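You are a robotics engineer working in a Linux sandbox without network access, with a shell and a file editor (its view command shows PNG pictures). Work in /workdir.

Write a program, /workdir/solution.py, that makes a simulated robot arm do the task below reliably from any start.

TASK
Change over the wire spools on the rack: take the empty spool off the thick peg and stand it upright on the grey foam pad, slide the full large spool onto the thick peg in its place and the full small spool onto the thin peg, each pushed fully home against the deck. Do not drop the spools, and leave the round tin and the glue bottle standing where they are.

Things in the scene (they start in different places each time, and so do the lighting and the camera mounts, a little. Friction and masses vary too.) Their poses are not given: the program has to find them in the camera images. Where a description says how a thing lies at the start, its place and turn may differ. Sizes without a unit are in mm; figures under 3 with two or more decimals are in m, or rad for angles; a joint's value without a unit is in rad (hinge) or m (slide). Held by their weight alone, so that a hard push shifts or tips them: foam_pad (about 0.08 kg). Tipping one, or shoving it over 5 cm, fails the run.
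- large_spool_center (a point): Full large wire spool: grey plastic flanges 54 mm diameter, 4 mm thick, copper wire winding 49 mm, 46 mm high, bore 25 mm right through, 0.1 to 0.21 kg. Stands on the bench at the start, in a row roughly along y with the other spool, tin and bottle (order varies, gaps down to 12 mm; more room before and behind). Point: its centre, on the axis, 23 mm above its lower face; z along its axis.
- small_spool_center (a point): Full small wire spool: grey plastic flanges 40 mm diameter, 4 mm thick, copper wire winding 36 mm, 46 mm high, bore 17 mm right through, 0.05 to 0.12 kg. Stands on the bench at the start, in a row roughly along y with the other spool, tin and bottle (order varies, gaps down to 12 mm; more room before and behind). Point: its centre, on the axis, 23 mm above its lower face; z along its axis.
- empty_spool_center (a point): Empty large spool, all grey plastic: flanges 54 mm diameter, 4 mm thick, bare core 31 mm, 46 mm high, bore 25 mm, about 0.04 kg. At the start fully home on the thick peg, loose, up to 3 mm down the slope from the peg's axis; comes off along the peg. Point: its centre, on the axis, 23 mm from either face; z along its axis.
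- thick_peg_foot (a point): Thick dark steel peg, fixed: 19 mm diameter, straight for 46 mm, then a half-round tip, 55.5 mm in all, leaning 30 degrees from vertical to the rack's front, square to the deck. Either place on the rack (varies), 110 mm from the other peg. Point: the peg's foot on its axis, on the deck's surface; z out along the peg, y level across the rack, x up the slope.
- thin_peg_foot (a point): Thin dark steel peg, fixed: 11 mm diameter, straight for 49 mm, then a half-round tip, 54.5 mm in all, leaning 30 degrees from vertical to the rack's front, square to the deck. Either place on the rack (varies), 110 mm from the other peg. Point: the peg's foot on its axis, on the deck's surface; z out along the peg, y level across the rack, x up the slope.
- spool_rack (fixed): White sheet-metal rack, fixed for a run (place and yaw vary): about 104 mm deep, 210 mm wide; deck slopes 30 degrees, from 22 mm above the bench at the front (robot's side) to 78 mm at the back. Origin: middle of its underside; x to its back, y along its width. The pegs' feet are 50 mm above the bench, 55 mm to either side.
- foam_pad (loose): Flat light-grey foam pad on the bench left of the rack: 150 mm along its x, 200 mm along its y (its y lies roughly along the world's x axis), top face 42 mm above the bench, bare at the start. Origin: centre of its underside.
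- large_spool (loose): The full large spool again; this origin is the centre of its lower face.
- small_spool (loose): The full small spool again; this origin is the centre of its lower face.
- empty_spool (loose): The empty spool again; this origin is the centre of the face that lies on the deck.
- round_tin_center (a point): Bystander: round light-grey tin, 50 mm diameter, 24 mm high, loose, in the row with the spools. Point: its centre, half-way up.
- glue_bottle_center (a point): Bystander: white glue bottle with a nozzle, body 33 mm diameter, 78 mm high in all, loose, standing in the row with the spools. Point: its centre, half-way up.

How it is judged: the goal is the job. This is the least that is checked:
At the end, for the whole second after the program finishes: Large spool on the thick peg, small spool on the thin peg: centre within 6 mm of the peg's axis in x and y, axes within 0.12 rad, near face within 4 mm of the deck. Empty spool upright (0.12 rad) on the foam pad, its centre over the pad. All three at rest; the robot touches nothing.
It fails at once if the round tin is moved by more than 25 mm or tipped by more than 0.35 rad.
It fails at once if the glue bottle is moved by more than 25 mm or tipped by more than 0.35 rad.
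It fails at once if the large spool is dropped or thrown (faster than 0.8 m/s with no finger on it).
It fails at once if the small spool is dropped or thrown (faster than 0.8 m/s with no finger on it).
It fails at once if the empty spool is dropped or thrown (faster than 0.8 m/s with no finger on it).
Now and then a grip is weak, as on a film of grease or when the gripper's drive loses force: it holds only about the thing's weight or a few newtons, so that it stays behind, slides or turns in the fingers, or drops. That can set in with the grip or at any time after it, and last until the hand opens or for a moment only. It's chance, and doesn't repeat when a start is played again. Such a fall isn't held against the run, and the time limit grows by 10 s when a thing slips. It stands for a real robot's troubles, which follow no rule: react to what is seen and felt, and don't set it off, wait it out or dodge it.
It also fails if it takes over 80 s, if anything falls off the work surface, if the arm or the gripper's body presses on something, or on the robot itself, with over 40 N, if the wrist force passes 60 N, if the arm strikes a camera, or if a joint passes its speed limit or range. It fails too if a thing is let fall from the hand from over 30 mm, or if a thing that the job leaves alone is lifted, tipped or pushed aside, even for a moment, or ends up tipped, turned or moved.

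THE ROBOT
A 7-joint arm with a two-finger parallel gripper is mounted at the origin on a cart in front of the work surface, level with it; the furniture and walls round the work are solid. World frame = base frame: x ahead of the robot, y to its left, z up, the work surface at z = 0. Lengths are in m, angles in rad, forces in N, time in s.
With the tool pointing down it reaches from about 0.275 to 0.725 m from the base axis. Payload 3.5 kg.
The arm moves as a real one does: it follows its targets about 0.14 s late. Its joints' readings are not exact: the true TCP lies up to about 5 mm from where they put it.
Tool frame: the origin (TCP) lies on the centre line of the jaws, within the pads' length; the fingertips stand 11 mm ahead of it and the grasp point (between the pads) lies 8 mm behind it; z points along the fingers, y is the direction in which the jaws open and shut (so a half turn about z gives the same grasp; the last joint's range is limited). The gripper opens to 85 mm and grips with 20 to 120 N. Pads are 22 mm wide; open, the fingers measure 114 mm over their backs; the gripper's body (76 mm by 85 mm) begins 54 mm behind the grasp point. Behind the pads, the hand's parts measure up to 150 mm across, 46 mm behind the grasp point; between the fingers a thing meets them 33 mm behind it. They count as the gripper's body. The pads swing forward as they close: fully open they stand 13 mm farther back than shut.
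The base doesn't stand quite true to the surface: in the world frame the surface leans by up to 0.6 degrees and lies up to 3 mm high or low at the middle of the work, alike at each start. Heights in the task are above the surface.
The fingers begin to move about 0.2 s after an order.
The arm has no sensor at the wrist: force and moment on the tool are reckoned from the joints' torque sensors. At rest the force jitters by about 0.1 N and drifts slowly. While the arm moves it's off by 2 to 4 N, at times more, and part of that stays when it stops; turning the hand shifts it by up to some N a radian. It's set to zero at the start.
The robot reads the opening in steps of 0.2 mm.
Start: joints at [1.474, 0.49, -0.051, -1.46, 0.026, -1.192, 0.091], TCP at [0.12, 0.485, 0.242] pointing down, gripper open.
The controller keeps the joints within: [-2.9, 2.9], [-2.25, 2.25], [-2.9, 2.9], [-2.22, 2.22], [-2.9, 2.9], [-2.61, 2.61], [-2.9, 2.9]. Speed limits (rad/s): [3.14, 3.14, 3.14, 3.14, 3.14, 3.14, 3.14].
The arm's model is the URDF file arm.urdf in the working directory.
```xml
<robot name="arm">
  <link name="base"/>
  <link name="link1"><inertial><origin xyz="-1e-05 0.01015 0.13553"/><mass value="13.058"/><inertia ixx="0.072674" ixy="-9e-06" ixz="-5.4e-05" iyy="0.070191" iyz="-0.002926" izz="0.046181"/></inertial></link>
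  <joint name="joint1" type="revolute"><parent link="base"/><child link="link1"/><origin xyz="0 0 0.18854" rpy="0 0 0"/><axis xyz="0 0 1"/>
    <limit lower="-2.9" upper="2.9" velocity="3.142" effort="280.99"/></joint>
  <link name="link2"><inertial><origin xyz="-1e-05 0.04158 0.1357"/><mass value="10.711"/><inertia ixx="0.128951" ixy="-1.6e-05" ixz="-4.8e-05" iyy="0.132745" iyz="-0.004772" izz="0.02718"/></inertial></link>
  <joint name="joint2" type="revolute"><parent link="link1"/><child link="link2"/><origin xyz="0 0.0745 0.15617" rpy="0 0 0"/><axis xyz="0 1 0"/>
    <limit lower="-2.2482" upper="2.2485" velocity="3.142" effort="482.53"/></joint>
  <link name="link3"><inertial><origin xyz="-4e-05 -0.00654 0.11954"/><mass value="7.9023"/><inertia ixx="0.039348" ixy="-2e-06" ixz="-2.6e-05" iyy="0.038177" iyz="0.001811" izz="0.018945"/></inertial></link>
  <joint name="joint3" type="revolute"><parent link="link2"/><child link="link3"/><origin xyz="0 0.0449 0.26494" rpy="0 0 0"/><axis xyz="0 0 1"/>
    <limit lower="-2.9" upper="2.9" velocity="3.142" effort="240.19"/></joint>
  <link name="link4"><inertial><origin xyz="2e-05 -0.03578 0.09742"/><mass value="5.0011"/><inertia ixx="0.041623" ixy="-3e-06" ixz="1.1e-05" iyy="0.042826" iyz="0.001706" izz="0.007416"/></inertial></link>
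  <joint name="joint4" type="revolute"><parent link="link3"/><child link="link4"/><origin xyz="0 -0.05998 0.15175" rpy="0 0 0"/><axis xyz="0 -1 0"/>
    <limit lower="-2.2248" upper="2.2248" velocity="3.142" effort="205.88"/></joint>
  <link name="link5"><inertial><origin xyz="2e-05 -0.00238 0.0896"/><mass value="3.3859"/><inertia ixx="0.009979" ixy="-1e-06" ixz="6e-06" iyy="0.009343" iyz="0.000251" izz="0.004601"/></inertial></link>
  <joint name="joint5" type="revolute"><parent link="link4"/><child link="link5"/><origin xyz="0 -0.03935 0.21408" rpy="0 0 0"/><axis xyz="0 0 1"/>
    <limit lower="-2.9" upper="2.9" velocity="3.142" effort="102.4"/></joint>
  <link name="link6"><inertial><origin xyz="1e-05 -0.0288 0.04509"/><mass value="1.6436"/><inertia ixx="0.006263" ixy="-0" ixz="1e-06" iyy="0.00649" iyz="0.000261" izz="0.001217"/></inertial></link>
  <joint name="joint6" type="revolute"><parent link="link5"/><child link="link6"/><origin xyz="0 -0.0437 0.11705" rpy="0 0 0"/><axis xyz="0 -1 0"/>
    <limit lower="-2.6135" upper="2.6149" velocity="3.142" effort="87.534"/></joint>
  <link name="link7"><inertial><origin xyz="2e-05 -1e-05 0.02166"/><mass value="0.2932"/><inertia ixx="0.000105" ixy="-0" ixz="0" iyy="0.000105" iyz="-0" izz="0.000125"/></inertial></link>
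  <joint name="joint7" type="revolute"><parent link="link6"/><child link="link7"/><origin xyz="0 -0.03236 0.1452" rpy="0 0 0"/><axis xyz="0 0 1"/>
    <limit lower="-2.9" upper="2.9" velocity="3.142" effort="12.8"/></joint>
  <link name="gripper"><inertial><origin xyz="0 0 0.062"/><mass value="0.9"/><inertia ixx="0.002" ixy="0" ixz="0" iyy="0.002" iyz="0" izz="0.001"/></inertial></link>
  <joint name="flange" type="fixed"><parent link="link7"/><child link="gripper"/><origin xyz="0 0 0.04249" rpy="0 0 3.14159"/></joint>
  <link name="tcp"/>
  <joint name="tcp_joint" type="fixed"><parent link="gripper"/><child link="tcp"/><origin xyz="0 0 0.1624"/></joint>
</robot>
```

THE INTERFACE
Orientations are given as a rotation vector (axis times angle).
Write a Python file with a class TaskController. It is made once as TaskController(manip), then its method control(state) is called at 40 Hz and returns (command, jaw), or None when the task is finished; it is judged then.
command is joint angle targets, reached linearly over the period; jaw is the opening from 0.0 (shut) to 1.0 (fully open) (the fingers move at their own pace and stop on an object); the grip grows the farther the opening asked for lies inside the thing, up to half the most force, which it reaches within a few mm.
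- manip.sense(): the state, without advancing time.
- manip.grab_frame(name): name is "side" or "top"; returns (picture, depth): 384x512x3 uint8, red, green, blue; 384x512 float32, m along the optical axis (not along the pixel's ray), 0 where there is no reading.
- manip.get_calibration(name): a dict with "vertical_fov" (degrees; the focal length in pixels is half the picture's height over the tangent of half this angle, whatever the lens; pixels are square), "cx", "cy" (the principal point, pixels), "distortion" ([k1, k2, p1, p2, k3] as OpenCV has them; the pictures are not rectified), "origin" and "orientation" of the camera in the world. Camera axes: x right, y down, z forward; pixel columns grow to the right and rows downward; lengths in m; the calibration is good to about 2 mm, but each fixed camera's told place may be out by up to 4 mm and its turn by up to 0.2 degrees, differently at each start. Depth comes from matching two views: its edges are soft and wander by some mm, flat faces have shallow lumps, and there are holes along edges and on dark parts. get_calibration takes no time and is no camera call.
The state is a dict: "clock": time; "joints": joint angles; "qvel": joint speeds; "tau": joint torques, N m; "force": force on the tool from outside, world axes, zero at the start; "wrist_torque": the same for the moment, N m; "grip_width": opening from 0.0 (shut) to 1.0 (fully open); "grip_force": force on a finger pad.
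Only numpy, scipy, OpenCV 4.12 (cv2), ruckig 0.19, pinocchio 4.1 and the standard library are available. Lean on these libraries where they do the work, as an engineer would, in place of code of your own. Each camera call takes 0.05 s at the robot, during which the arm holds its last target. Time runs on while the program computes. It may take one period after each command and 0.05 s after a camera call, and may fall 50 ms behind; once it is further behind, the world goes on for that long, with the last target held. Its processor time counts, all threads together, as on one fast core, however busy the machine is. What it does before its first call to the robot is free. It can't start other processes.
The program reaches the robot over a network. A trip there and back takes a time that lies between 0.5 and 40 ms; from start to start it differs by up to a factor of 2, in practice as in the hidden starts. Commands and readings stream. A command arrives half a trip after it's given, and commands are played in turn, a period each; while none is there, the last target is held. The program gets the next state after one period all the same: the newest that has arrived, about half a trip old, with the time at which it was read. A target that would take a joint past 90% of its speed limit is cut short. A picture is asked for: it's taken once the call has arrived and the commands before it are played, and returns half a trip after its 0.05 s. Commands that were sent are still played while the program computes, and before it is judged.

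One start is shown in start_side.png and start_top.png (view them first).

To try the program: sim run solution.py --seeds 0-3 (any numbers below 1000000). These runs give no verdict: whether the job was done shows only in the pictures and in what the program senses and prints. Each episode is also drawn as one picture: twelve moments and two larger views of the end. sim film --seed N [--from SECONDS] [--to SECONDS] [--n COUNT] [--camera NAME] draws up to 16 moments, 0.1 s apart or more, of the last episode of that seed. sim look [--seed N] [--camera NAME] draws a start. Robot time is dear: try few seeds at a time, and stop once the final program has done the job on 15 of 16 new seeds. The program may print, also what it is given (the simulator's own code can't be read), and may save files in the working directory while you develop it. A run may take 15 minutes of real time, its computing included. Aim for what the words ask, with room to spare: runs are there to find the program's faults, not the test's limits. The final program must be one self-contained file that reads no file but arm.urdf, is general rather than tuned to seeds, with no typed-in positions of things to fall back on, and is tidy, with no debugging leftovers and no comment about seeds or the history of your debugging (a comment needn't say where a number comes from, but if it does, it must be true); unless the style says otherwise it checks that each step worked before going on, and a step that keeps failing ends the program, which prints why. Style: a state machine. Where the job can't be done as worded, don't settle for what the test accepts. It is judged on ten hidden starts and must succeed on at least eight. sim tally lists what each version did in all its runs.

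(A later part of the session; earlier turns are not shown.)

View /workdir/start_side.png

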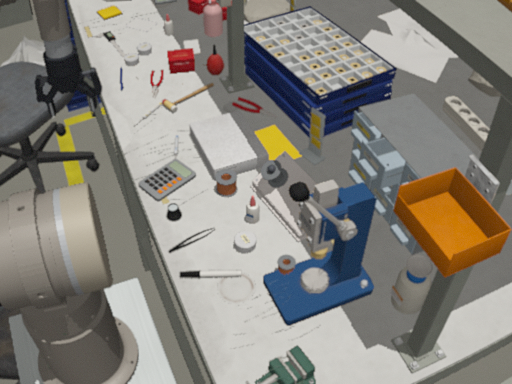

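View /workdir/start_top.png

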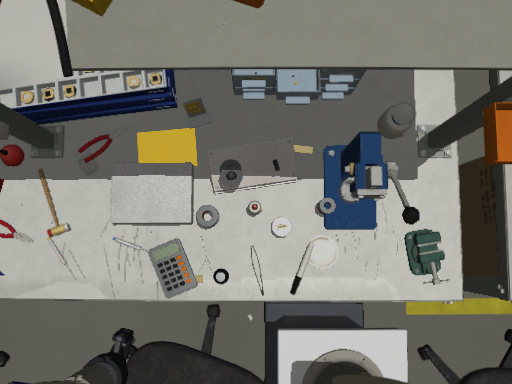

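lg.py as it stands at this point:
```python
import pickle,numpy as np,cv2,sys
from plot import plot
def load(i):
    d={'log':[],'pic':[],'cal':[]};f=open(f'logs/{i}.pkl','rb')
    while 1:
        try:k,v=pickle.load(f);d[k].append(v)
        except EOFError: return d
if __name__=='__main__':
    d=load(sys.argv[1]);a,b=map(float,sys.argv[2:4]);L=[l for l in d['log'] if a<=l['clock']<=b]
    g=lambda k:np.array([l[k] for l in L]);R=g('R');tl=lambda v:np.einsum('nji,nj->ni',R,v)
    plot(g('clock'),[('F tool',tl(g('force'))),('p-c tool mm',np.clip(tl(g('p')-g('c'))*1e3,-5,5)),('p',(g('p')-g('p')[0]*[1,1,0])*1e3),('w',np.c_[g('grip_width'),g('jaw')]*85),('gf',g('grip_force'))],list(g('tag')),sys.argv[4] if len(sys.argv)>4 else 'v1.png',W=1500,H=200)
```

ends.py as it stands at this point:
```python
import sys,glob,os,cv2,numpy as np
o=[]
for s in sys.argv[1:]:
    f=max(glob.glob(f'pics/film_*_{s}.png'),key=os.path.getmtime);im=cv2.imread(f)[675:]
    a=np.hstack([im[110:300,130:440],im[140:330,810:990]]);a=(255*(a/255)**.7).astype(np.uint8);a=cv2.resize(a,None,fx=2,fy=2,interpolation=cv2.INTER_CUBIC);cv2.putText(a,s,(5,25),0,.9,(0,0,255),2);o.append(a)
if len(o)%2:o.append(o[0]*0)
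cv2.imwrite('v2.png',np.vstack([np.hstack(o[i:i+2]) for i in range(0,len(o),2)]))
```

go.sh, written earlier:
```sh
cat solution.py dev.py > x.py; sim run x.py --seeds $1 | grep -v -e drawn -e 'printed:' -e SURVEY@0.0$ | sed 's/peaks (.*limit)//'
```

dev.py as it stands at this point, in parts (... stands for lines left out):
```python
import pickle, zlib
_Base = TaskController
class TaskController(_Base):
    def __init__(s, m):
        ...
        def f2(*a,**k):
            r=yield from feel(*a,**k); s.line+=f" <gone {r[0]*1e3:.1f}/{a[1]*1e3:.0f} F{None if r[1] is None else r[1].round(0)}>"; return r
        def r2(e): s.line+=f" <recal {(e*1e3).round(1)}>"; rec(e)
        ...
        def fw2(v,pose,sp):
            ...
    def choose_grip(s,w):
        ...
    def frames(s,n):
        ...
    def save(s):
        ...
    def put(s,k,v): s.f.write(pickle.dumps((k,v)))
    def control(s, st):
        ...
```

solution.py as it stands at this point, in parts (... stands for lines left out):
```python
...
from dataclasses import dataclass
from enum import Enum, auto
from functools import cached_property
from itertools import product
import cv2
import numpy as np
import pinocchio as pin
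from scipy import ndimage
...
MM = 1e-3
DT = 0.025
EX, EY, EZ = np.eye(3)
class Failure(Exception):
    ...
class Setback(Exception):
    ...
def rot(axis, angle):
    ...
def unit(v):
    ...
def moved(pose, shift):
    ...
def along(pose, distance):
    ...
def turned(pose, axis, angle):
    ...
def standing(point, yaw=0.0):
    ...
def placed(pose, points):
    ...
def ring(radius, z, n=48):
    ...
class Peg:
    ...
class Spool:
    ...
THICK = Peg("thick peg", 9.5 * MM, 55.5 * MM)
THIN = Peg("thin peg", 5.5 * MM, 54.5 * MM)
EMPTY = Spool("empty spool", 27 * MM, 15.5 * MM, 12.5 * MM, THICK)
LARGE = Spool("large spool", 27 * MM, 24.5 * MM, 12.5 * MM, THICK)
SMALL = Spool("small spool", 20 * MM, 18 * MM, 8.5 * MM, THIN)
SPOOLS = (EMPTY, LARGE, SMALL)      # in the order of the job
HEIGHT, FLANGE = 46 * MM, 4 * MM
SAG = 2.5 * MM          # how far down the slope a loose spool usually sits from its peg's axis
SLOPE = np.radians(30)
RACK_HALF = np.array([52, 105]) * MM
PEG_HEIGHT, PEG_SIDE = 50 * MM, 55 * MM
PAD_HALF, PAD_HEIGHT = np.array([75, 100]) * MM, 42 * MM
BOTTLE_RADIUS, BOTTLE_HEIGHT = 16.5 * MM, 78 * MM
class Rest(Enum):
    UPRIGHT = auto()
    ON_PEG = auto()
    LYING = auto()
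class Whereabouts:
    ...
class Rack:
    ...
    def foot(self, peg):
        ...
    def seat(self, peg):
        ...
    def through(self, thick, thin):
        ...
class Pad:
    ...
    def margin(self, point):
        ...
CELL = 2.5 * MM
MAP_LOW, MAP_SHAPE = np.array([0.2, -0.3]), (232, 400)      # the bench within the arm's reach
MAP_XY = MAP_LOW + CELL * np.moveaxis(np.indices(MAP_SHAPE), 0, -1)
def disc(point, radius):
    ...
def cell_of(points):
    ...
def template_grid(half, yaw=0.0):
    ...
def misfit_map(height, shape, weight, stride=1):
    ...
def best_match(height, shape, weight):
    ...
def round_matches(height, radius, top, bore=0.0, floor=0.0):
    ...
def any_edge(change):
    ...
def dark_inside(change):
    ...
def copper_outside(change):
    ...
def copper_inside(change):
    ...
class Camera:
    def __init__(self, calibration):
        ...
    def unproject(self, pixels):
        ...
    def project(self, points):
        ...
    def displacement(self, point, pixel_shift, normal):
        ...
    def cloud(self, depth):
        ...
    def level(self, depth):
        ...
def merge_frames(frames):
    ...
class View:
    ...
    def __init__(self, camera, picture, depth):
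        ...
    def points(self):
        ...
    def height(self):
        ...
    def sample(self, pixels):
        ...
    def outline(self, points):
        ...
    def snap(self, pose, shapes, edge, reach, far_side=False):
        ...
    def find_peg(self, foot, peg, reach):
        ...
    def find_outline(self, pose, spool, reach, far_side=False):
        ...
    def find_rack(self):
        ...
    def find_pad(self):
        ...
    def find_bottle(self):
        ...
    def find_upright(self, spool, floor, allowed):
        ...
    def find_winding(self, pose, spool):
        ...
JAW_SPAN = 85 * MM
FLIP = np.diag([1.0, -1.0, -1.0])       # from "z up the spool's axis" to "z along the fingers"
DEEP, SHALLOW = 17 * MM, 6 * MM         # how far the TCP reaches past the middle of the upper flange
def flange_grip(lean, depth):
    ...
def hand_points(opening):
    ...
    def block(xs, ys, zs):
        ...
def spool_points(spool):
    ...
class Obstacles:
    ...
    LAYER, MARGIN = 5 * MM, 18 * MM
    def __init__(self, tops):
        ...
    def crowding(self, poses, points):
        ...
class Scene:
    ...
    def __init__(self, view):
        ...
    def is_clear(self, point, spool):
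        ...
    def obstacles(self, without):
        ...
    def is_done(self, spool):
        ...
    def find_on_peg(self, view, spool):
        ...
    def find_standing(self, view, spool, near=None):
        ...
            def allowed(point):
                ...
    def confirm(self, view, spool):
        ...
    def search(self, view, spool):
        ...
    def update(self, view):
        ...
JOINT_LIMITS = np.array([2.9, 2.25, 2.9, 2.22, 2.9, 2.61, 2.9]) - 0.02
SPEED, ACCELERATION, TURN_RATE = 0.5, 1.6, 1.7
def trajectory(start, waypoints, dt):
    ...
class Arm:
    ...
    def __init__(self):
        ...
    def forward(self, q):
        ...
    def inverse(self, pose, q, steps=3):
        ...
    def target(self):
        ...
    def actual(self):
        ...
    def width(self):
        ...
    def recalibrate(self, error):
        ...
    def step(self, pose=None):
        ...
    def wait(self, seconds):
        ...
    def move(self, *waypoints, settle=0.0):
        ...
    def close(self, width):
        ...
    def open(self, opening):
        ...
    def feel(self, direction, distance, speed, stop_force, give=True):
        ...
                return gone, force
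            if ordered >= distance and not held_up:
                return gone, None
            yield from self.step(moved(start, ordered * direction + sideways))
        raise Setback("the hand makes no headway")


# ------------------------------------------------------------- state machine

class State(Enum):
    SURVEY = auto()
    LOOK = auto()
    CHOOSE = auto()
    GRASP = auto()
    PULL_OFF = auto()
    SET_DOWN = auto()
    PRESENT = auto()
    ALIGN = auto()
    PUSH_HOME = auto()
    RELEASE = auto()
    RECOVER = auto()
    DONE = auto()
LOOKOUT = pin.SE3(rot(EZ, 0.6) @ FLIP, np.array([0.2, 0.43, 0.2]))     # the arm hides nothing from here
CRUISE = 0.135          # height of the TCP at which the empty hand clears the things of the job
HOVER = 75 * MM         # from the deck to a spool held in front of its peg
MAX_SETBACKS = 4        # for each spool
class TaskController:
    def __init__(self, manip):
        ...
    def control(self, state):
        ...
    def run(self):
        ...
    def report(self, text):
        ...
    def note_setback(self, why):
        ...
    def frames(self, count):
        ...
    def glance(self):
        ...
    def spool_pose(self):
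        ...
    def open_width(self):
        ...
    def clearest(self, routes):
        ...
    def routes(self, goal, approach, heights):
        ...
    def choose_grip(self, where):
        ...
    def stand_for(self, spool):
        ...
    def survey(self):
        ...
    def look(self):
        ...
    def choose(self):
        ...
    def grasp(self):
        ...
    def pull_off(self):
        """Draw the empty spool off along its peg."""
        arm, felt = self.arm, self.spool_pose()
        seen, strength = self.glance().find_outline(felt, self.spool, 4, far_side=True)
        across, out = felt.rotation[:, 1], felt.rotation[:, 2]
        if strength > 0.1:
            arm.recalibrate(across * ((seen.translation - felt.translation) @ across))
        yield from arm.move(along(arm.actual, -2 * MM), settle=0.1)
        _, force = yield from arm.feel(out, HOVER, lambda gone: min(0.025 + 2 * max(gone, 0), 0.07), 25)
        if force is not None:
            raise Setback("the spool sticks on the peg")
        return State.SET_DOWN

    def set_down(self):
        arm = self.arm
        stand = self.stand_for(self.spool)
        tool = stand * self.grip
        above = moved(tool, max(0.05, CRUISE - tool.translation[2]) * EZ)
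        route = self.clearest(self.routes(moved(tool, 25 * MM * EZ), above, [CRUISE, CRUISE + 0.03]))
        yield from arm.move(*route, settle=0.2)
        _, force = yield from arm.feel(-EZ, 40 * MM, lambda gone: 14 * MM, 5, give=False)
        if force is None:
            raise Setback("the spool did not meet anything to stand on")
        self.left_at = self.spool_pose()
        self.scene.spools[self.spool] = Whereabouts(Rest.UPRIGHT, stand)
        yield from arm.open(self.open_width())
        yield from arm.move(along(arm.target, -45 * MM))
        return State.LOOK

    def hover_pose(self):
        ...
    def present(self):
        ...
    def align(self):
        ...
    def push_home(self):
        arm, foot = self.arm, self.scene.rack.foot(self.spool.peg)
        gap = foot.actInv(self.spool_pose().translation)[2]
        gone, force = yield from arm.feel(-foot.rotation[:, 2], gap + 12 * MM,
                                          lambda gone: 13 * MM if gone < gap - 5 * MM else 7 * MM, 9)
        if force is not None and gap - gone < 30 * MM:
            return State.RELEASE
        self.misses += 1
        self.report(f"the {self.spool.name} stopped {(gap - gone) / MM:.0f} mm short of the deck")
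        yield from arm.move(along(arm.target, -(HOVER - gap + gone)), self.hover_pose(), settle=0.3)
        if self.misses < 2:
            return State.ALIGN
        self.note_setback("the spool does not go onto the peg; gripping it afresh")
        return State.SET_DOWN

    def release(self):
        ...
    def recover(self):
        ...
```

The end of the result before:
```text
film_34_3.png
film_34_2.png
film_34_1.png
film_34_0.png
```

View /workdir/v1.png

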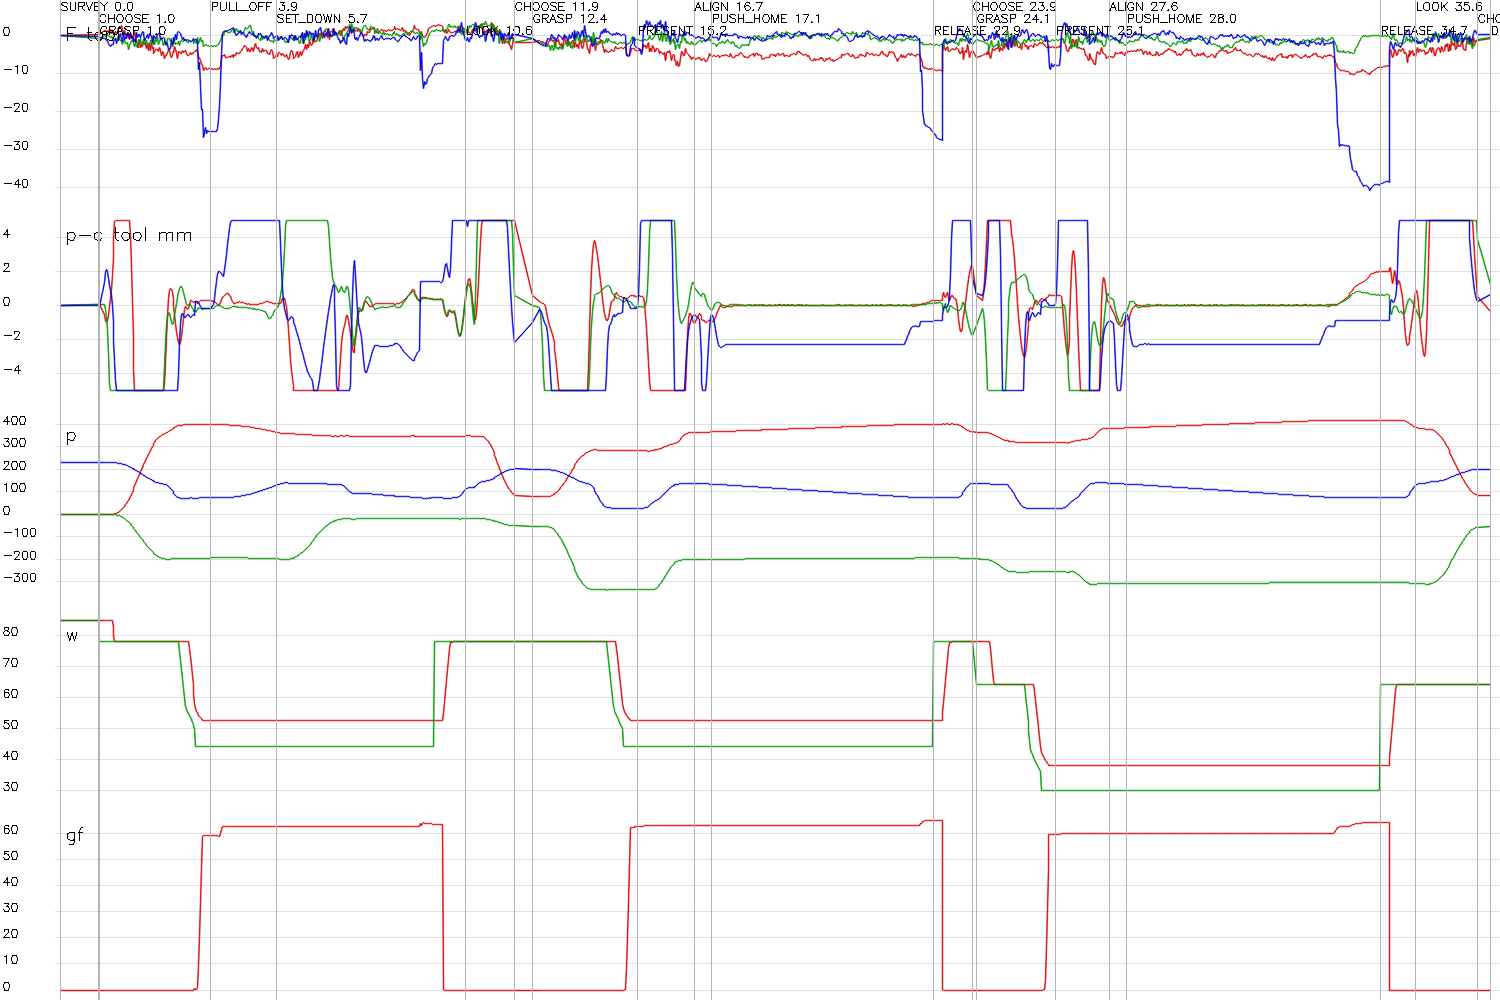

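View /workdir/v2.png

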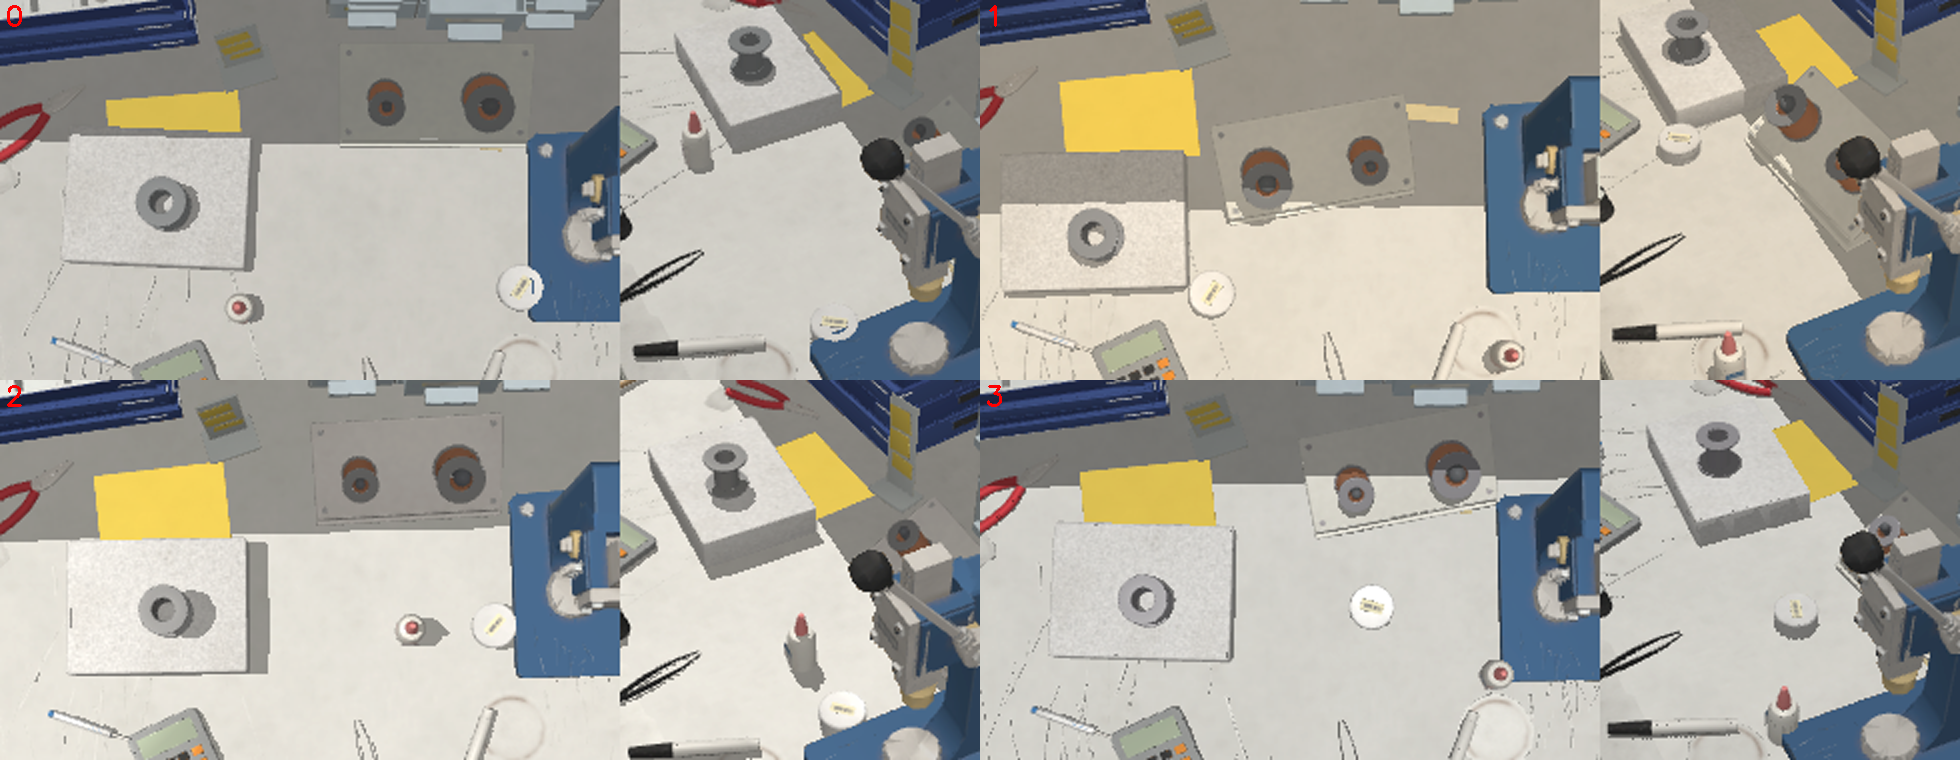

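```bash
cd /workdir; python3 - <<'E'
s=open('solution.py').read()
a=s.index("    def feel(");b=s.index("# ------------------------------------------------------------- state machine")
s=s[:a]+'''    def feel(self, direction, distance, speed, stop_force, guided=0.0):
        """Move along a direction until something holds the hand up; speed depends on the distance gone.

        Within the first `guided` metres the hand gives way to forces from the side and keeps
        leaning on what it meets for as long as it slides. Returns the distance gone and whether
        the hand was held up.
        """
        start, zero = self.target, self.state["force"].copy()
        ordered, sideways, leaning = 0.0, np.zeros(3), []
        while True:
            gone = (self.actual.translation - start.translation) @ direction
            force = self.state["force"] - zero
            against = -force @ direction
            side = force + against * direction
            push = np.linalg.norm(side)
            if max(abs(against), push) < 3:
                zero += 0.03 * force
            if gone < guided and push > 3:
                sideways += unit(side) * min(1.2 * MM * (push - 3), 10 * MM) * DT
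            if against > (stop_force / 2 if leaning else stop_force):
                leaning.append(gone)
                ordered = min(ordered + speed(gone) * DT, gone + (0.6 * MM if against < 25 else 0))
            else:
                leaning = []
                ordered += speed(gone) * DT
            yield from self.step(moved(start, min(ordered, distance) * direction + sideways))
            patience = 40 if gone < guided else 4
            if len(leaning) > patience and gone - leaning[-patience] < 0.5 * MM:
                return gone, True
            if ordered >= distance and not leaning:
                return gone, False


'''+s[b:]
s=s.replace('''        _, force = yield from arm.feel(out, HOVER, lambda gone: min(0.025 + 2 * max(gone, 0), 0.07), 25)
        if force is not None:''','''        _, stuck = yield from arm.feel(out, HOVER, lambda gone: min(0.025 + 2 * max(gone, 0), 0.07), 25, HOVER)
        if stuck:''')
s=s.replace('''        _, force = yield from arm.feel(-EZ, 40 * MM, lambda gone: 14 * MM, 5, give=False)
        if force is None:''','''        _, landed = yield from arm.feel(-EZ, 40 * MM, lambda gone: 13 * MM, 5)
        if not landed:''')
s=s.replace('''        gap = foot.actInv(self.spool_pose().translation)[2]
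        gone, force = yield from arm.feel(-foot.rotation[:, 2], gap + 12 * MM,
                                          lambda gone: 13 * MM if gone < gap - 5 * MM else 7 * MM, 9)
        if force is not None and gap - gone < 30 * MM:''','''        gap = foot.actInv(arm.target * self.grip.inverse()).translation[2]
        gone, stopped = yield from arm.feel(-foot.rotation[:, 2], gap + 12 * MM,
                                            lambda gone: 13 * MM if gone < gap - 6 * MM else 6 * MM,
                                            stop_force=9, guided=gap - 12 * MM)
        if stopped and gap - gone < 30 * MM:''')
open('solution.py','w').write(s)
s=open('dev.py').read()
s=s.replace("F{None if r[1] is None else r[1].round(0)}","{r[1]}")
open('dev.py','w').write(s)
E
sh go.sh 4-11
```

```text
seed 4: ran (42.15 s, 1.09 s of it while the program computed)
  : {'wrist_N': 25.28, 'joint_speed': 0.67}
    id 03a8_0
     CHOOSE@1.1 <empty spool ON_PEG [0.594 0.083 0.049] yaw 1 lean -0 z 27> GRASP@1.1 <recal [ 0. -0. -0.]> PULL_OFF@4.3 <gone 63.0/75 False> SET_DOWN@6.1 <gone 19.5/40 True> LOOK@11.0 <recal [-5.1 -0.  -0. ]>
     CHOOSE@12.3 <large spool UPRIGHT [0.462 0.076 0.   ] yaw -75 lean -0 z 27> GRASP@12.7 PRESENT@16.3 <seen [-2.1 -0.1  0. ] 0.6deg> ALIGN@18.8 PUSH_HOME@19.3 <gone 68.5/81 True> RELEASE@25.1 <seen [-1.9  0.1  0. ] 0.2deg>
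     CHOOSE@26.2 <small spool UPRIGHT [0.489 0.271 0.   ] yaw 75 lean -0 z 27> GRASP@26.3 PRESENT@29.2 <seen [-1.8 -0.8 -0. ] -0.2deg> ALIGN@31.4 PUSH_HOME@31.9 <gone 69.0/81 True> RELEASE@37.9 LOOK@38.8
     40.8 s  done: both full spools are home and the empty one stands on the pad
     CHOOSE@40.5 DONE@40.8
seed 5: ran (40.68 s, 1.08 s of it while the program computed)
  : {'wrist_N': 24.14, 'joint_speed': 0.71}
    id 3be1_0
     CHOOSE@1.1 <empty spool ON_PEG [0.63  0.204 0.049] yaw 5 lean -0 z 27> GRASP@1.2 <recal [ 0.1 -1.5 -0. ]> PULL_OFF@4.5 <gone 62.2/75 False> SET_DOWN@6.3 <gone 22.5/40 True> LOOK@11.3 <recal [-2.2 -0.  -0. ]>
     CHOOSE@12.6 <large spool UPRIGHT [0.397 0.134 0.   ] yaw -30 lean -0 z 27> GRASP@13.0 PRESENT@15.8 <seen [-0.9  0.   0. ] 0.4deg> ALIGN@17.5 PUSH_HOME@17.9 <gone 67.3/81 True> RELEASE@23.6 <seen [-1.3  0.4  0. ] -0.3deg>
     CHOOSE@24.6 <small spool UPRIGHT [0.543 0.058 0.   ] yaw 90 lean 7 z 38> GRASP@24.7 PRESENT@27.8 <seen [-11.6   1.4   0.4] 8.5deg> ALIGN@30.2 PUSH_HOME@30.7 <gone 67.2/81 True> RELEASE@36.4 LOOK@37.3
     39.4 s  done: both full spools are home and the empty one stands on the pad
     CHOOSE@39.0 DONE@39.4
seed 6: ran (39.16 s, 1.12 s of it while the program computed)
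  : {'wrist_N': 23.31, 'joint_speed': 0.65}
    id d305_0
     CHOOSE@1.2 <empty spool ON_PEG [0.608 0.206 0.049] yaw 7 lean -0 z 27> GRASP@1.2 <recal [ 0.4 -3.3 -0. ]> PULL_OFF@4.6 <gone 64.3/75 False> SET_DOWN@6.4 <gone 22.4/40 True> LOOK@11.3 <recal [-1.5 -0.  -0. ]>
     CHOOSE@12.6 <large spool UPRIGHT [0.465 0.252 0.   ] yaw -0 lean -0 z 27> GRASP@13.0 PRESENT@15.6 <seen [-1.5  0.3  0. ] -0.2deg> ALIGN@17.0 PUSH_HOME@17.4 <gone 68.0/81 True> RELEASE@23.2 <seen [-1.6  0.4  0. ] 0.1deg>
     CHOOSE@24.2 <small spool UPRIGHT [0.493 0.096 0.   ] yaw 60 lean -0 z 27> GRASP@24.3 PRESENT@26.8 <seen [-1.1  1.2  0. ] 0.6deg> ALIGN@28.7 PUSH_HOME@29.1 <gone 67.4/81 True> RELEASE@34.9 LOOK@35.8
     37.8 s  done: both full spools are home and the empty one stands on the pad
     CHOOSE@37.5 DONE@37.8
seed 7: ran (48.83 s, 1.41 s of it while the program computed)
  : {'wrist_N': 20.38, 'joint_speed': 0.7}
    id 8127_0
     CHOOSE@1.0 <empty spool ON_PEG [0.637 0.111 0.049] yaw 3 lean -0 z 27> GRASP@1.1 <recal [ 0. -0. -0.]> PULL_OFF@4.7 <gone 63.3/75 False> SET_DOWN@6.5 <gone 22.2/40 True> LOOK@11.5 <recal [-0.9 -0.  -0. ]>
     16.7 s  setback in PRESENT (large spool): the spool has slipped out of the fingers
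     CHOOSE@12.8 <large spool UPRIGHT [0.507 0.055 0.   ] yaw 105 lean 15 z 38> GRASP@13.2 PRESENT@16.3
     RECOVER@16.7 LOOK@17.8
     CHOOSE@19.7 <large spool UPRIGHT [0.505 0.055 0.   ] yaw 105 lean 15 z 38> GRASP@20.1 PRESENT@23.3 <seen [-0.4 -0.1  0. ] -0.2deg> ALIGN@26.0 PUSH_HOME@26.7 <gone 68.2/81 True> RELEASE@32.6 <seen [-1.   0.1  0. ] -0.5deg>
     CHOOSE@33.6 <small spool UPRIGHT [0.441 0.088 0.   ] yaw 60 lean -0 z 27> GRASP@33.7 PRESENT@36.2 <seen [-0.9 -0.8  0. ] 0.8deg> ALIGN@38.3 PUSH_HOME@38.7 <gone 67.8/81 True> RELEASE@44.5 LOOK@45.4
     47.5 s  done: both full spools are home and the empty one stands on the pad
     CHOOSE@47.2 DONE@47.5
seed 8: ran (38.37 s, 1.06 s of it while the program computed)
  : {'wrist_N': 22.5, 'joint_speed': 0.68}
    id a200_0
     CHOOSE@1.1 <empty spool ON_PEG [0.551 0.284 0.049] yaw 14 lean -0 z 27> GRASP@1.1 <recal [ 0.7 -2.6 -0. ]> PULL_OFF@4.0 <gone 63.7/75 False> SET_DOWN@5.8 <gone 21.2/40 True> LOOK@10.6 <recal [-3.5 -0.  -0. ]>
     CHOOSE@11.9 <large spool UPRIGHT [0.442 0.245 0.   ] yaw 45 lean -0 z 27> GRASP@12.4 PRESENT@15.0 <seen [-1.9 -0.2  0. ] 0.2deg> ALIGN@16.6 PUSH_HOME@17.0 <gone 67.9/81 True> RELEASE@22.8 <seen [-1.9 -0.2  0. ] 0.9deg>
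     CHOOSE@23.8 <small spool UPRIGHT [0.49  0.101 0.   ] yaw 45 lean -0 z 27> GRASP@23.9 PRESENT@26.2 <seen [-1.3  0.9  0. ] 0.6deg> ALIGN@27.8 PUSH_HOME@28.2 <gone 68.4/81 True> RELEASE@34.0 LOOK@35.0
     37.0 s  done: both full spools are home and the empty one stands on the pad
     CHOOSE@36.7 DONE@37.0
seed 9: ran (40.03 s, 0.88 s of it while the program computed)
  : {'wrist_N': 26.68, 'joint_speed': 0.62}
    id 8798_0
     CHOOSE@0.9 <empty spool ON_PEG [0.564 0.206 0.049] yaw 13 lean -0 z 27> GRASP@0.9 <recal [ 0.4 -1.5 -0. ]> PULL_OFF@4.1 <gone 62.1/75 False> SET_DOWN@5.9 <gone 25.3/40 True> LOOK@11.0 <recal [ 4.3 -0.   0. ]>
     CHOOSE@12.5 <large spool UPRIGHT [0.466 0.113 0.   ] yaw 15 lean -0 z 27> GRASP@12.9 PRESENT@15.9 <seen [-0.1  1.1 -0. ] -0.1deg> ALIGN@17.3 PUSH_HOME@17.8 <gone 68.1/81 True> RELEASE@23.6 <seen [-1.4  0.7  0. ] 0.6deg>
     CHOOSE@24.6 <small spool UPRIGHT [0.398 0.149 0.   ] yaw 15 lean -0 z 27> GRASP@24.7 PRESENT@26.8 <seen [-0.3  2.   0. ] 1.2deg> ALIGN@28.6 PUSH_HOME@29.1 <gone 72.9/81 True> RELEASE@35.7 LOOK@36.6
     38.7 s  done: both full spools are home and the empty one stands on the pad
     CHOOSE@38.4 DONE@38.7
seed 10: ran (40.47 s, 1.44 s of it while the program computed)
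  : {'wrist_N': 25.2, 'joint_speed': 0.62}
    id 0f7a_0
     CHOOSE@1.3 <empty spool ON_PEG [0.628 0.103 0.048] yaw 2 lean -0 z 27> GRASP@1.3 <recal [-0.   0.8  0. ]> PULL_OFF@4.5 <gone 62.9/75 False> SET_DOWN@6.3 <gone 23.2/40 True> LOOK@11.5 <recal [-0.4 -0.  -0. ]>
     CHOOSE@12.9 <large spool UPRIGHT [0.454 0.053 0.   ] yaw 90 lean 15 z 38> GRASP@13.3 PRESENT@16.4 <seen [-1.6 -0.4  0. ] 0.6deg> ALIGN@19.0 PUSH_HOME@19.7 <gone 67.9/81 True> RELEASE@25.5 <seen [-1.1 -0.4 -0. ] -0.2deg>
     CHOOSE@26.5 <small spool UPRIGHT [0.519 0.137 0.   ] yaw -0 lean -0 z 27> GRASP@26.6 PRESENT@28.6 <seen [-3.  -1.1  0. ] 2.7deg> ALIGN@30.0 PUSH_HOME@30.4 <gone 67.1/81 True> RELEASE@36.1 LOOK@37.0
     39.1 s  done: both full spools are home and the empty one stands on the pad
     CHOOSE@38.8 DONE@39.1
seed 11: ran (39.81 s, 0.83 s of it while the program computed)
  : {'wrist_N': 23.43, 'joint_speed': 0.66}
    id c6a3_0
     CHOOSE@0.9 <empty spool ON_PEG [0.591 0.219 0.049] yaw 1 lean -0 z 27> GRASP@0.9 <recal [ 0.  -3.1 -0. ]> PULL_OFF@4.1 <gone 63.0/75 False> SET_DOWN@5.9 <gone 19.7/40 True> LOOK@10.8 <recal [-8.6 -0.  -0. ]>
     CHOOSE@12.1 <large spool UPRIGHT [0.445 0.062 0.   ] yaw 90 lean 7 z 38> GRASP@12.4 PRESENT@15.5 <seen [-4.2  0.4  0. ] 0.9deg> ALIGN@18.1 PUSH_HOME@18.7 <gone 66.7/81 True> RELEASE@24.3 <seen [-1.6 -0.4  0. ] 0.1deg>
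     CHOOSE@25.3 <small spool UPRIGHT [0.412 0.288 0.   ] yaw 30 lean -0 z 27> GRASP@25.4 PRESENT@27.5 <seen [-0.3  1.5  0. ] 0.7deg> ALIGN@29.1 PUSH_HOME@29.6 <gone 67.6/81 True> RELEASE@35.3 LOOK@36.2
     38.5 s  done: both full spools are home and the empty one stands on the pad
     CHOOSE@38.1 DONE@38.5
8 run
```

```bash
cd /workdir; python3 lg.py 8127_0 14.5 18.5 a.png; python3 lg.py 3be1_0 26 38 b.png; python3 lg.py 8798_0 25.5 37 c.png; python3 -c "
import cv2,numpy as np
cv2.imwrite('v1.png',np.vstack([cv2.resize(cv2.imread(f),(1500,700),interpolation=3) for f in ('a.png','b.png','c.png')]))"; python3 ends.py 4 5 6 7 8 9 10 11
```

View /workdir/v1.png

View /workdir/v2.png

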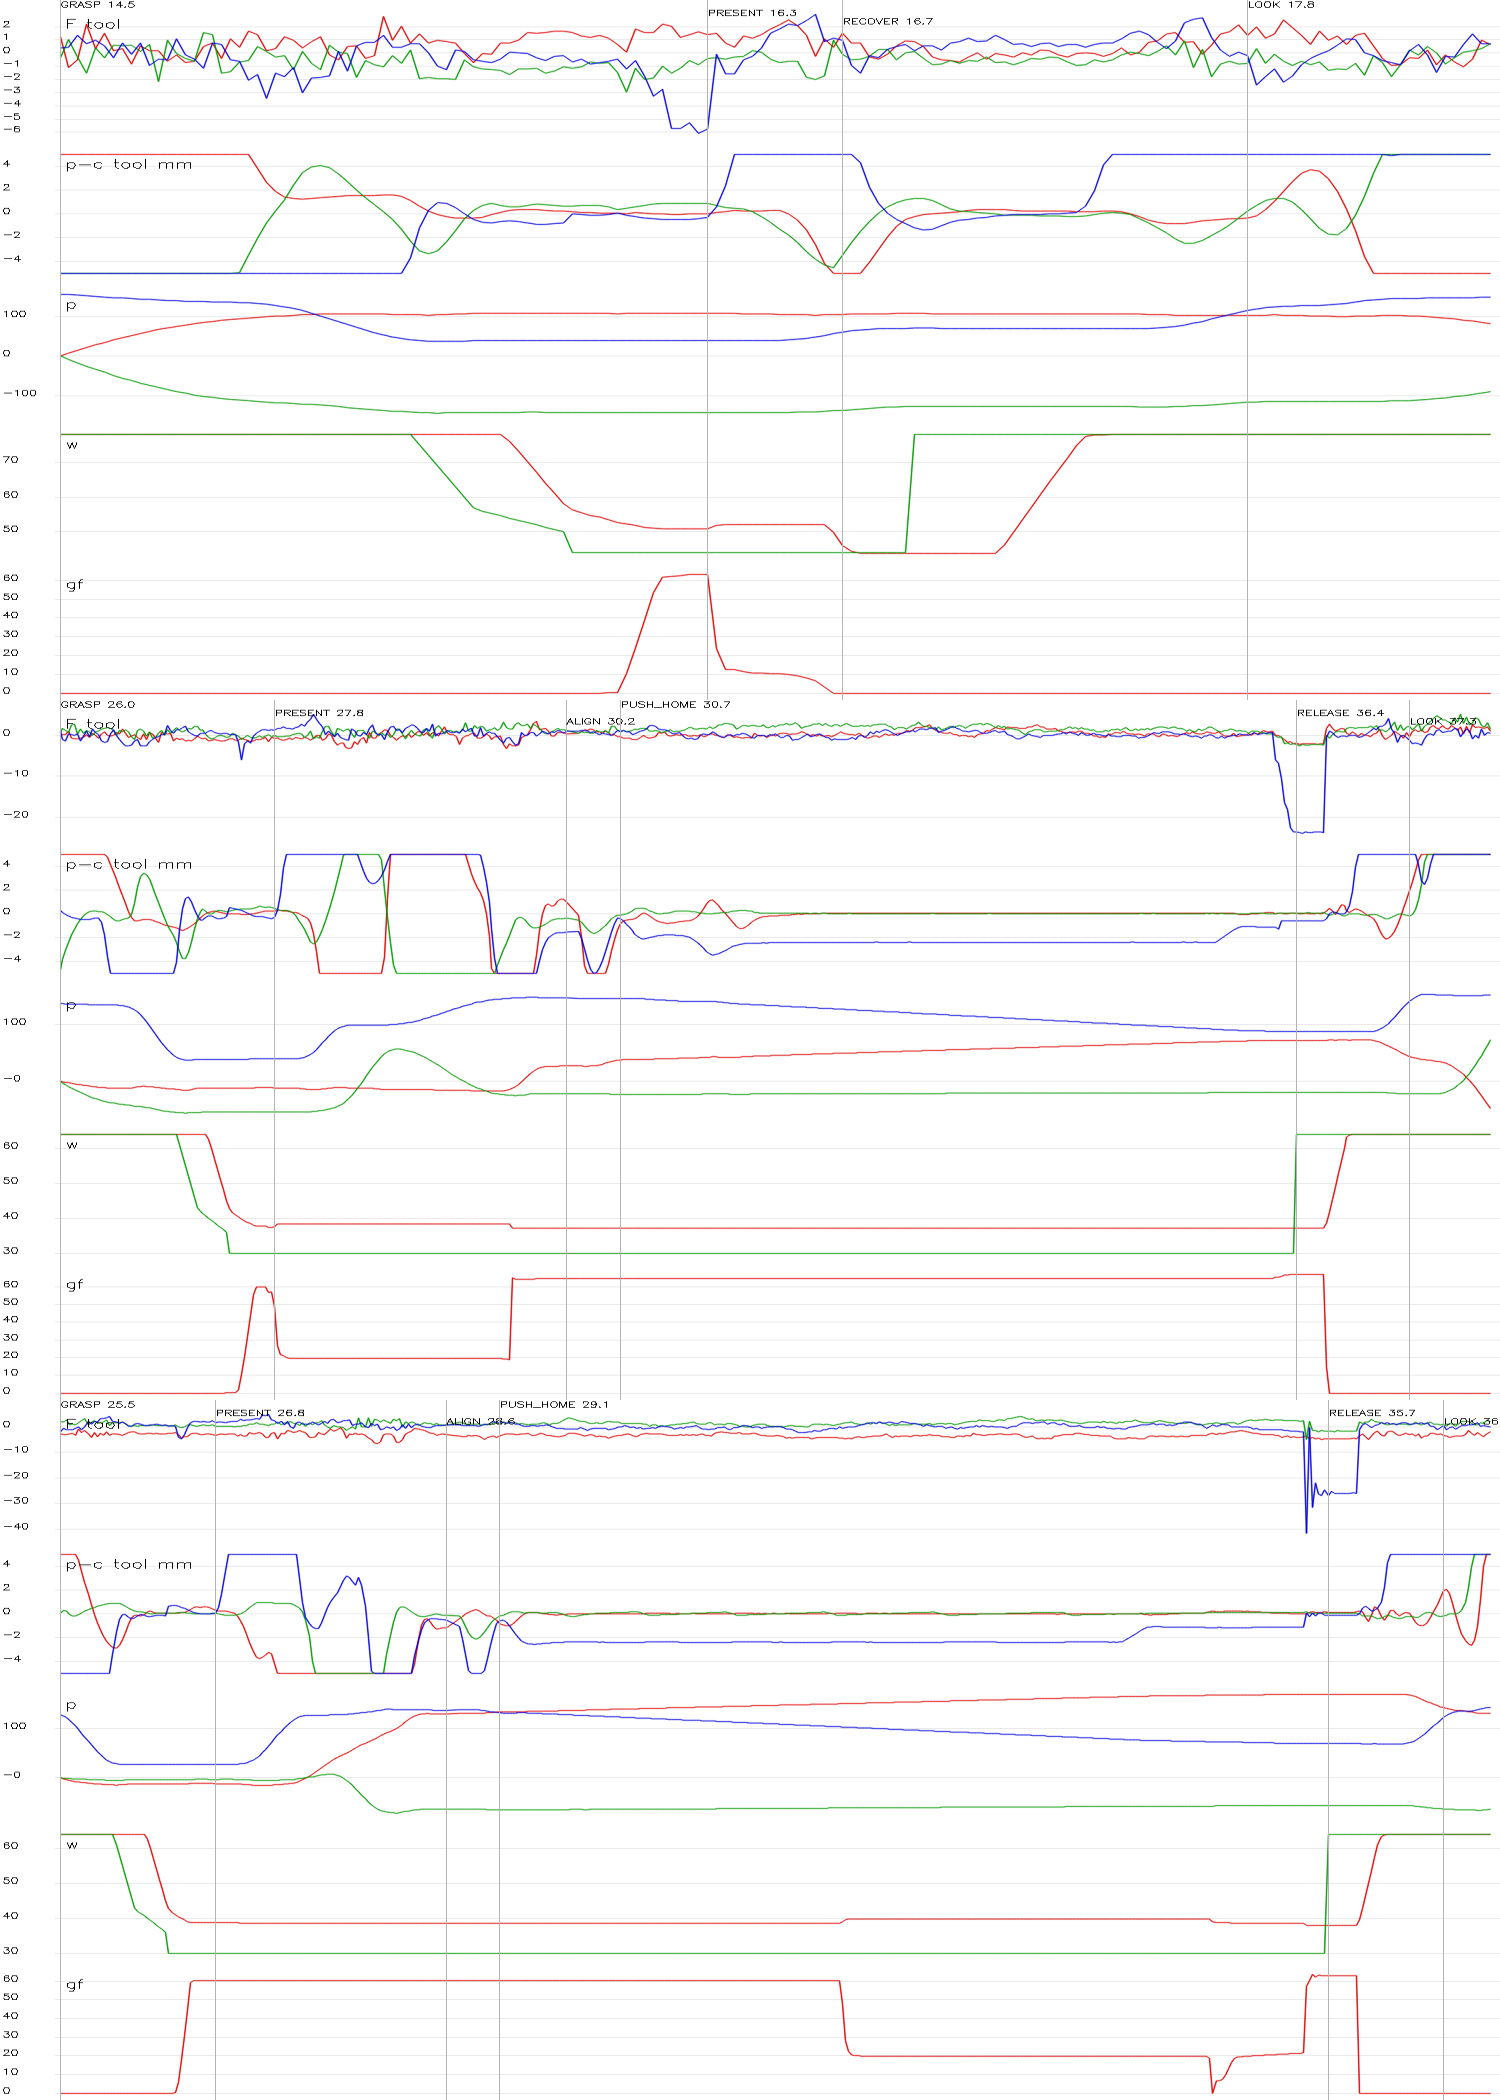

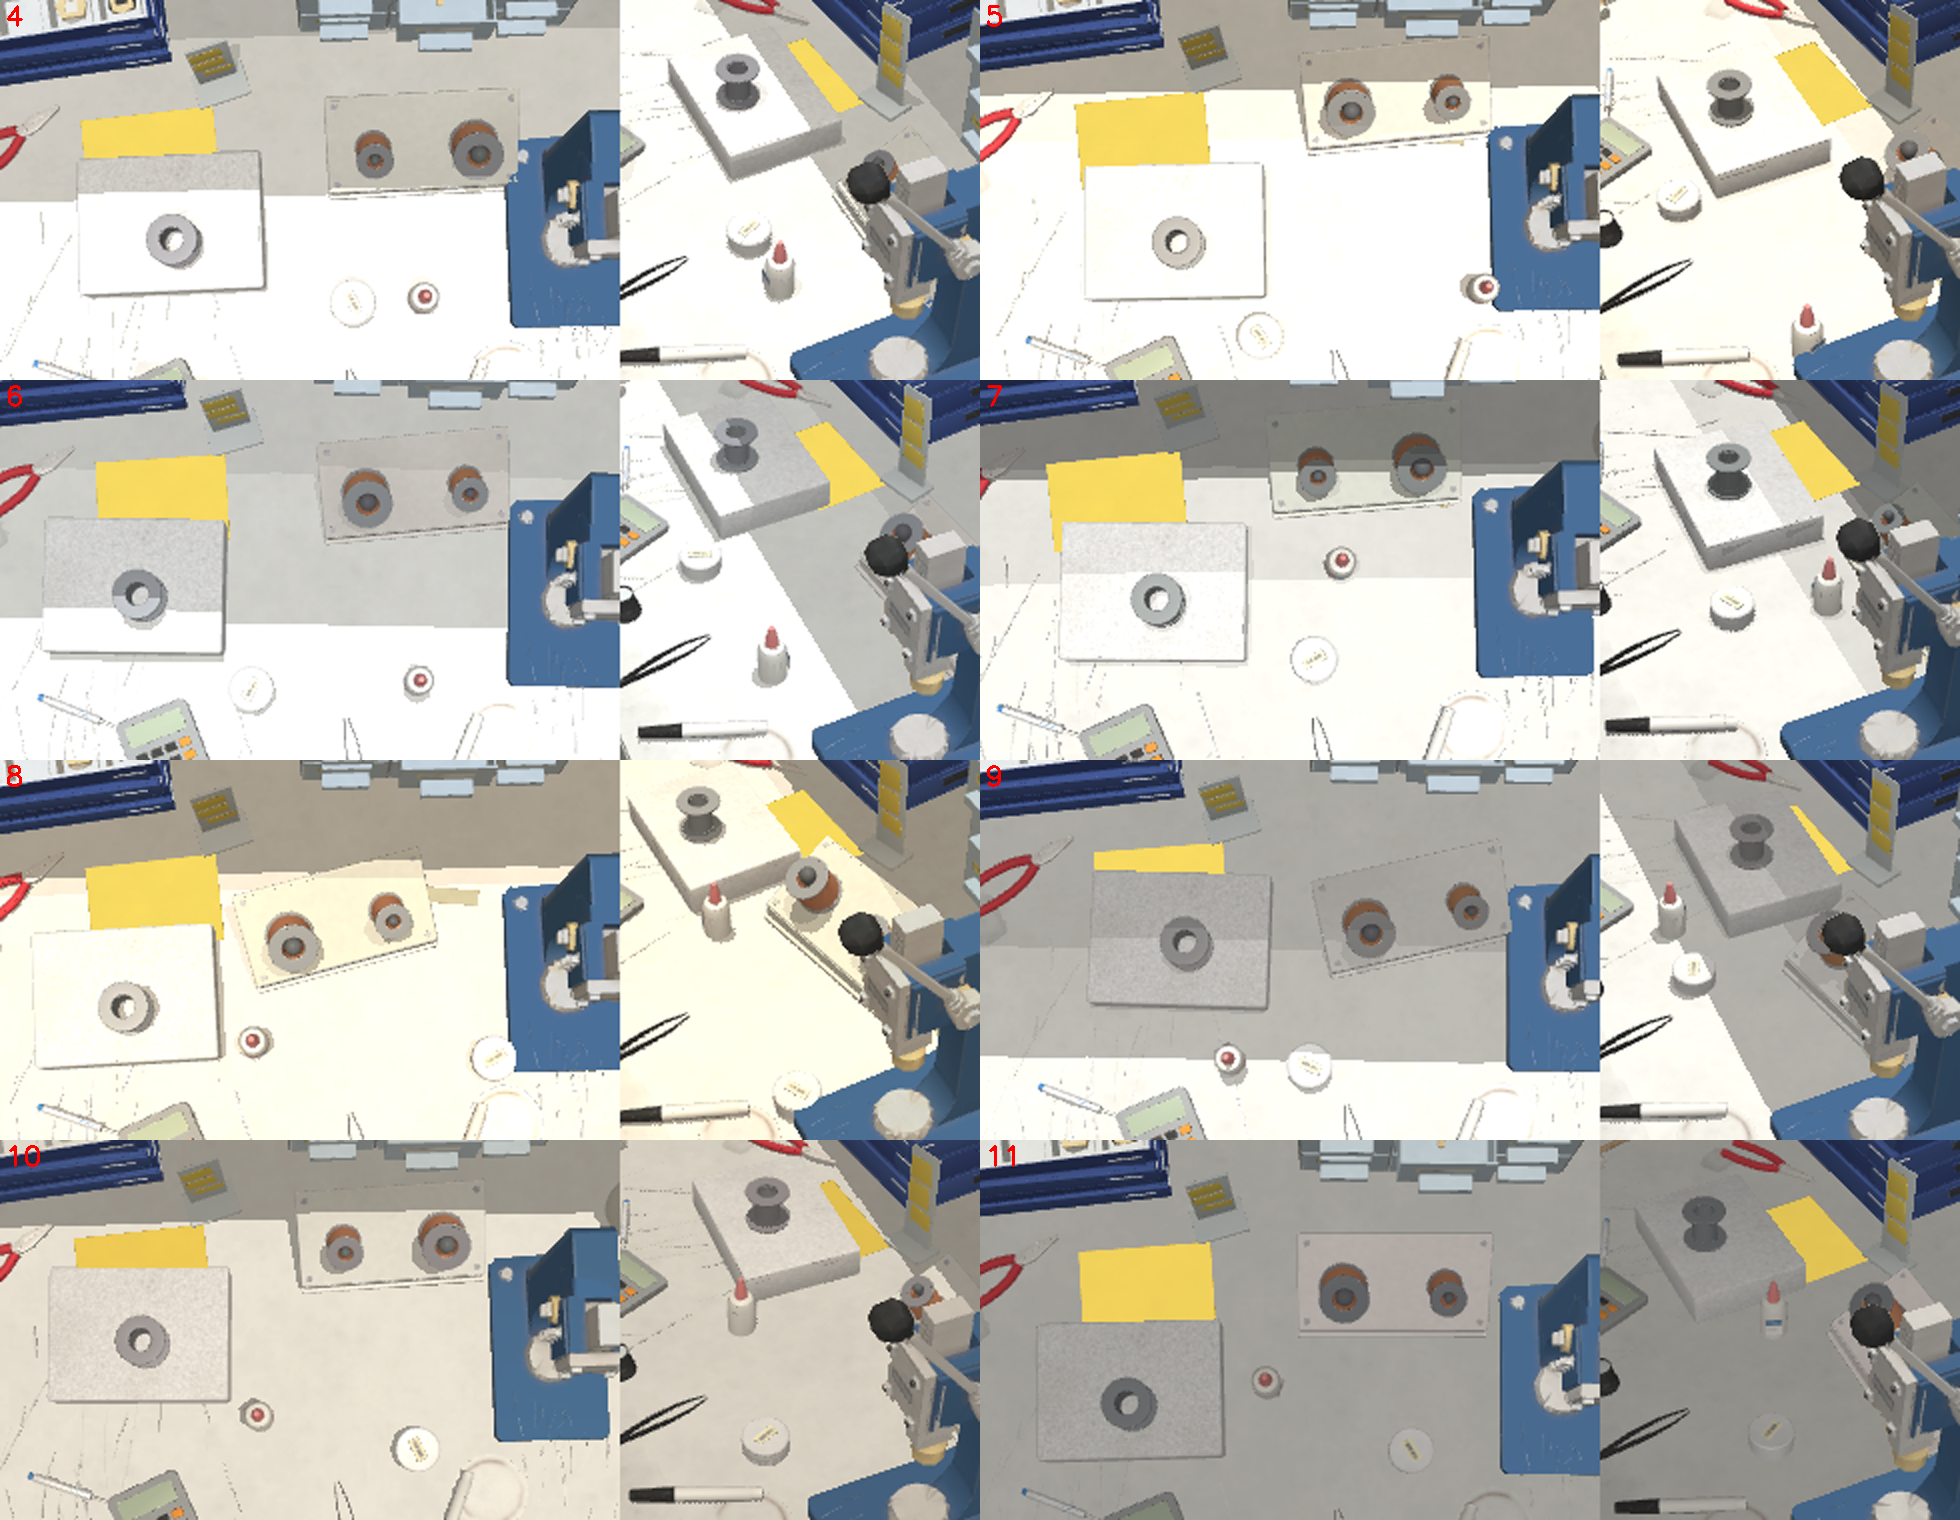

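```bash
cd /workdir; cat > clr.py <<'E'
import sys,glob,os
from solution import *
from lg import load
from scipy.spatial import cKDTree
for i in sys.argv[1:]:
    d=load(i);c=Camera(d['cal'][0]);p=d['pic'][0];c.level(p['dep']);v=View(c,np.float32(p['pic']),p['dep']);sc=Scene(v)
    P=v.points;press=cKDTree(P[(P[:,2]>.11)&(P[:,1]<.05)&(P[:,0]<.62)]);b=v.find_bottle()
    bot=cKDTree(np.concatenate([ring(.0165 if z<.06 else .006,z)+[b[0],b[1],0] for z in np.arange(0,.079,.003)]))
    r={}
    for l in d['log'][::2]:
        T=pin.SE3(l['R'],l['p']);H=placed(T,hand_points(l['grip_width']*.085))
        if l['grip_force']>5 and l['tag'] in('PRESENT','ALIGN','SET_DOWN','PULL_OFF'): H=np.r_[H,placed(T*flange_grip(0,DEEP).inverse(),spool_points(LARGE if l['grip_width']>.53 else SMALL))]
        for n,t in (('press',press),('bottle',bot)):
            r[n]=min(r.get(n,(9,)),(t.query(H)[0].min(),l['tag'],l['clock']))
    weak=[round(l['clock'],1) for a,l in zip(d['log'],d['log'][1:]) if a['grip_force']>40>=l['grip_force'] and l['jaw']<l['grip_width']]
    print(i,{k:f'{v[0]*1e3:.0f} {v[1]} {v[2]:.1f}' for k,v in r.items()},'weak',weak)
E
python3 clr.py d651_0 94be_1 935c_0 9eb2_0 03a8_0 3be1_0 d305_0 8127_0 a200_0 8798_0 0f7a_0 c6a3_0; sim film --seed 4 --from 3 --to 26 --n 12 --camera top
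```

```text
d651_0 {'press': '4 PRESENT 17.7', 'bottle': '50 GRASP 15.7'} weak []
94be_1 {'press': '70 GRASP 14.0', 'bottle': '72 GRASP 14.4'} weak []
935c_0 {'press': '13 GRASP 3.1', 'bottle': '29 GRASP 14.9'} weak []
9eb2_0 {'press': '2 PRESENT 17.0', 'bottle': '24 GRASP 27.5'} weak []
03a8_0 {'press': '1 GRASP 26.5', 'bottle': '32 PRESENT 16.8'} weak []
3be1_0 {'press': '1 PRESENT 29.9', 'bottle': '22 GRASP 15.4'} weak [27.8]
d305_0 {'press': '2 PRESENT 28.5', 'bottle': '25 GRASP 26.0'} weak []
8127_0 {'press': '15 PRESENT 25.6', 'bottle': '19 PRESENT 37.5'} weak [16.3]
a200_0 {'press': '24 GRASP 25.0', 'bottle': '19 GRASP 14.4'} weak []
8798_0 {'press': '1 PRESENT 28.6', 'bottle': '58 SET_DOWN 10.8'} weak [31.8]
0f7a_0 {'press': '8 GRASP 3.4', 'bottle': '76 LOOK 38.0'} weak [28.6]
c6a3_0 {'press': '16 LOOK 36.5', 'bottle': '24 SET_DOWN 6.9'} weak []
picture: /workdir/pics/part_0_4.png
```

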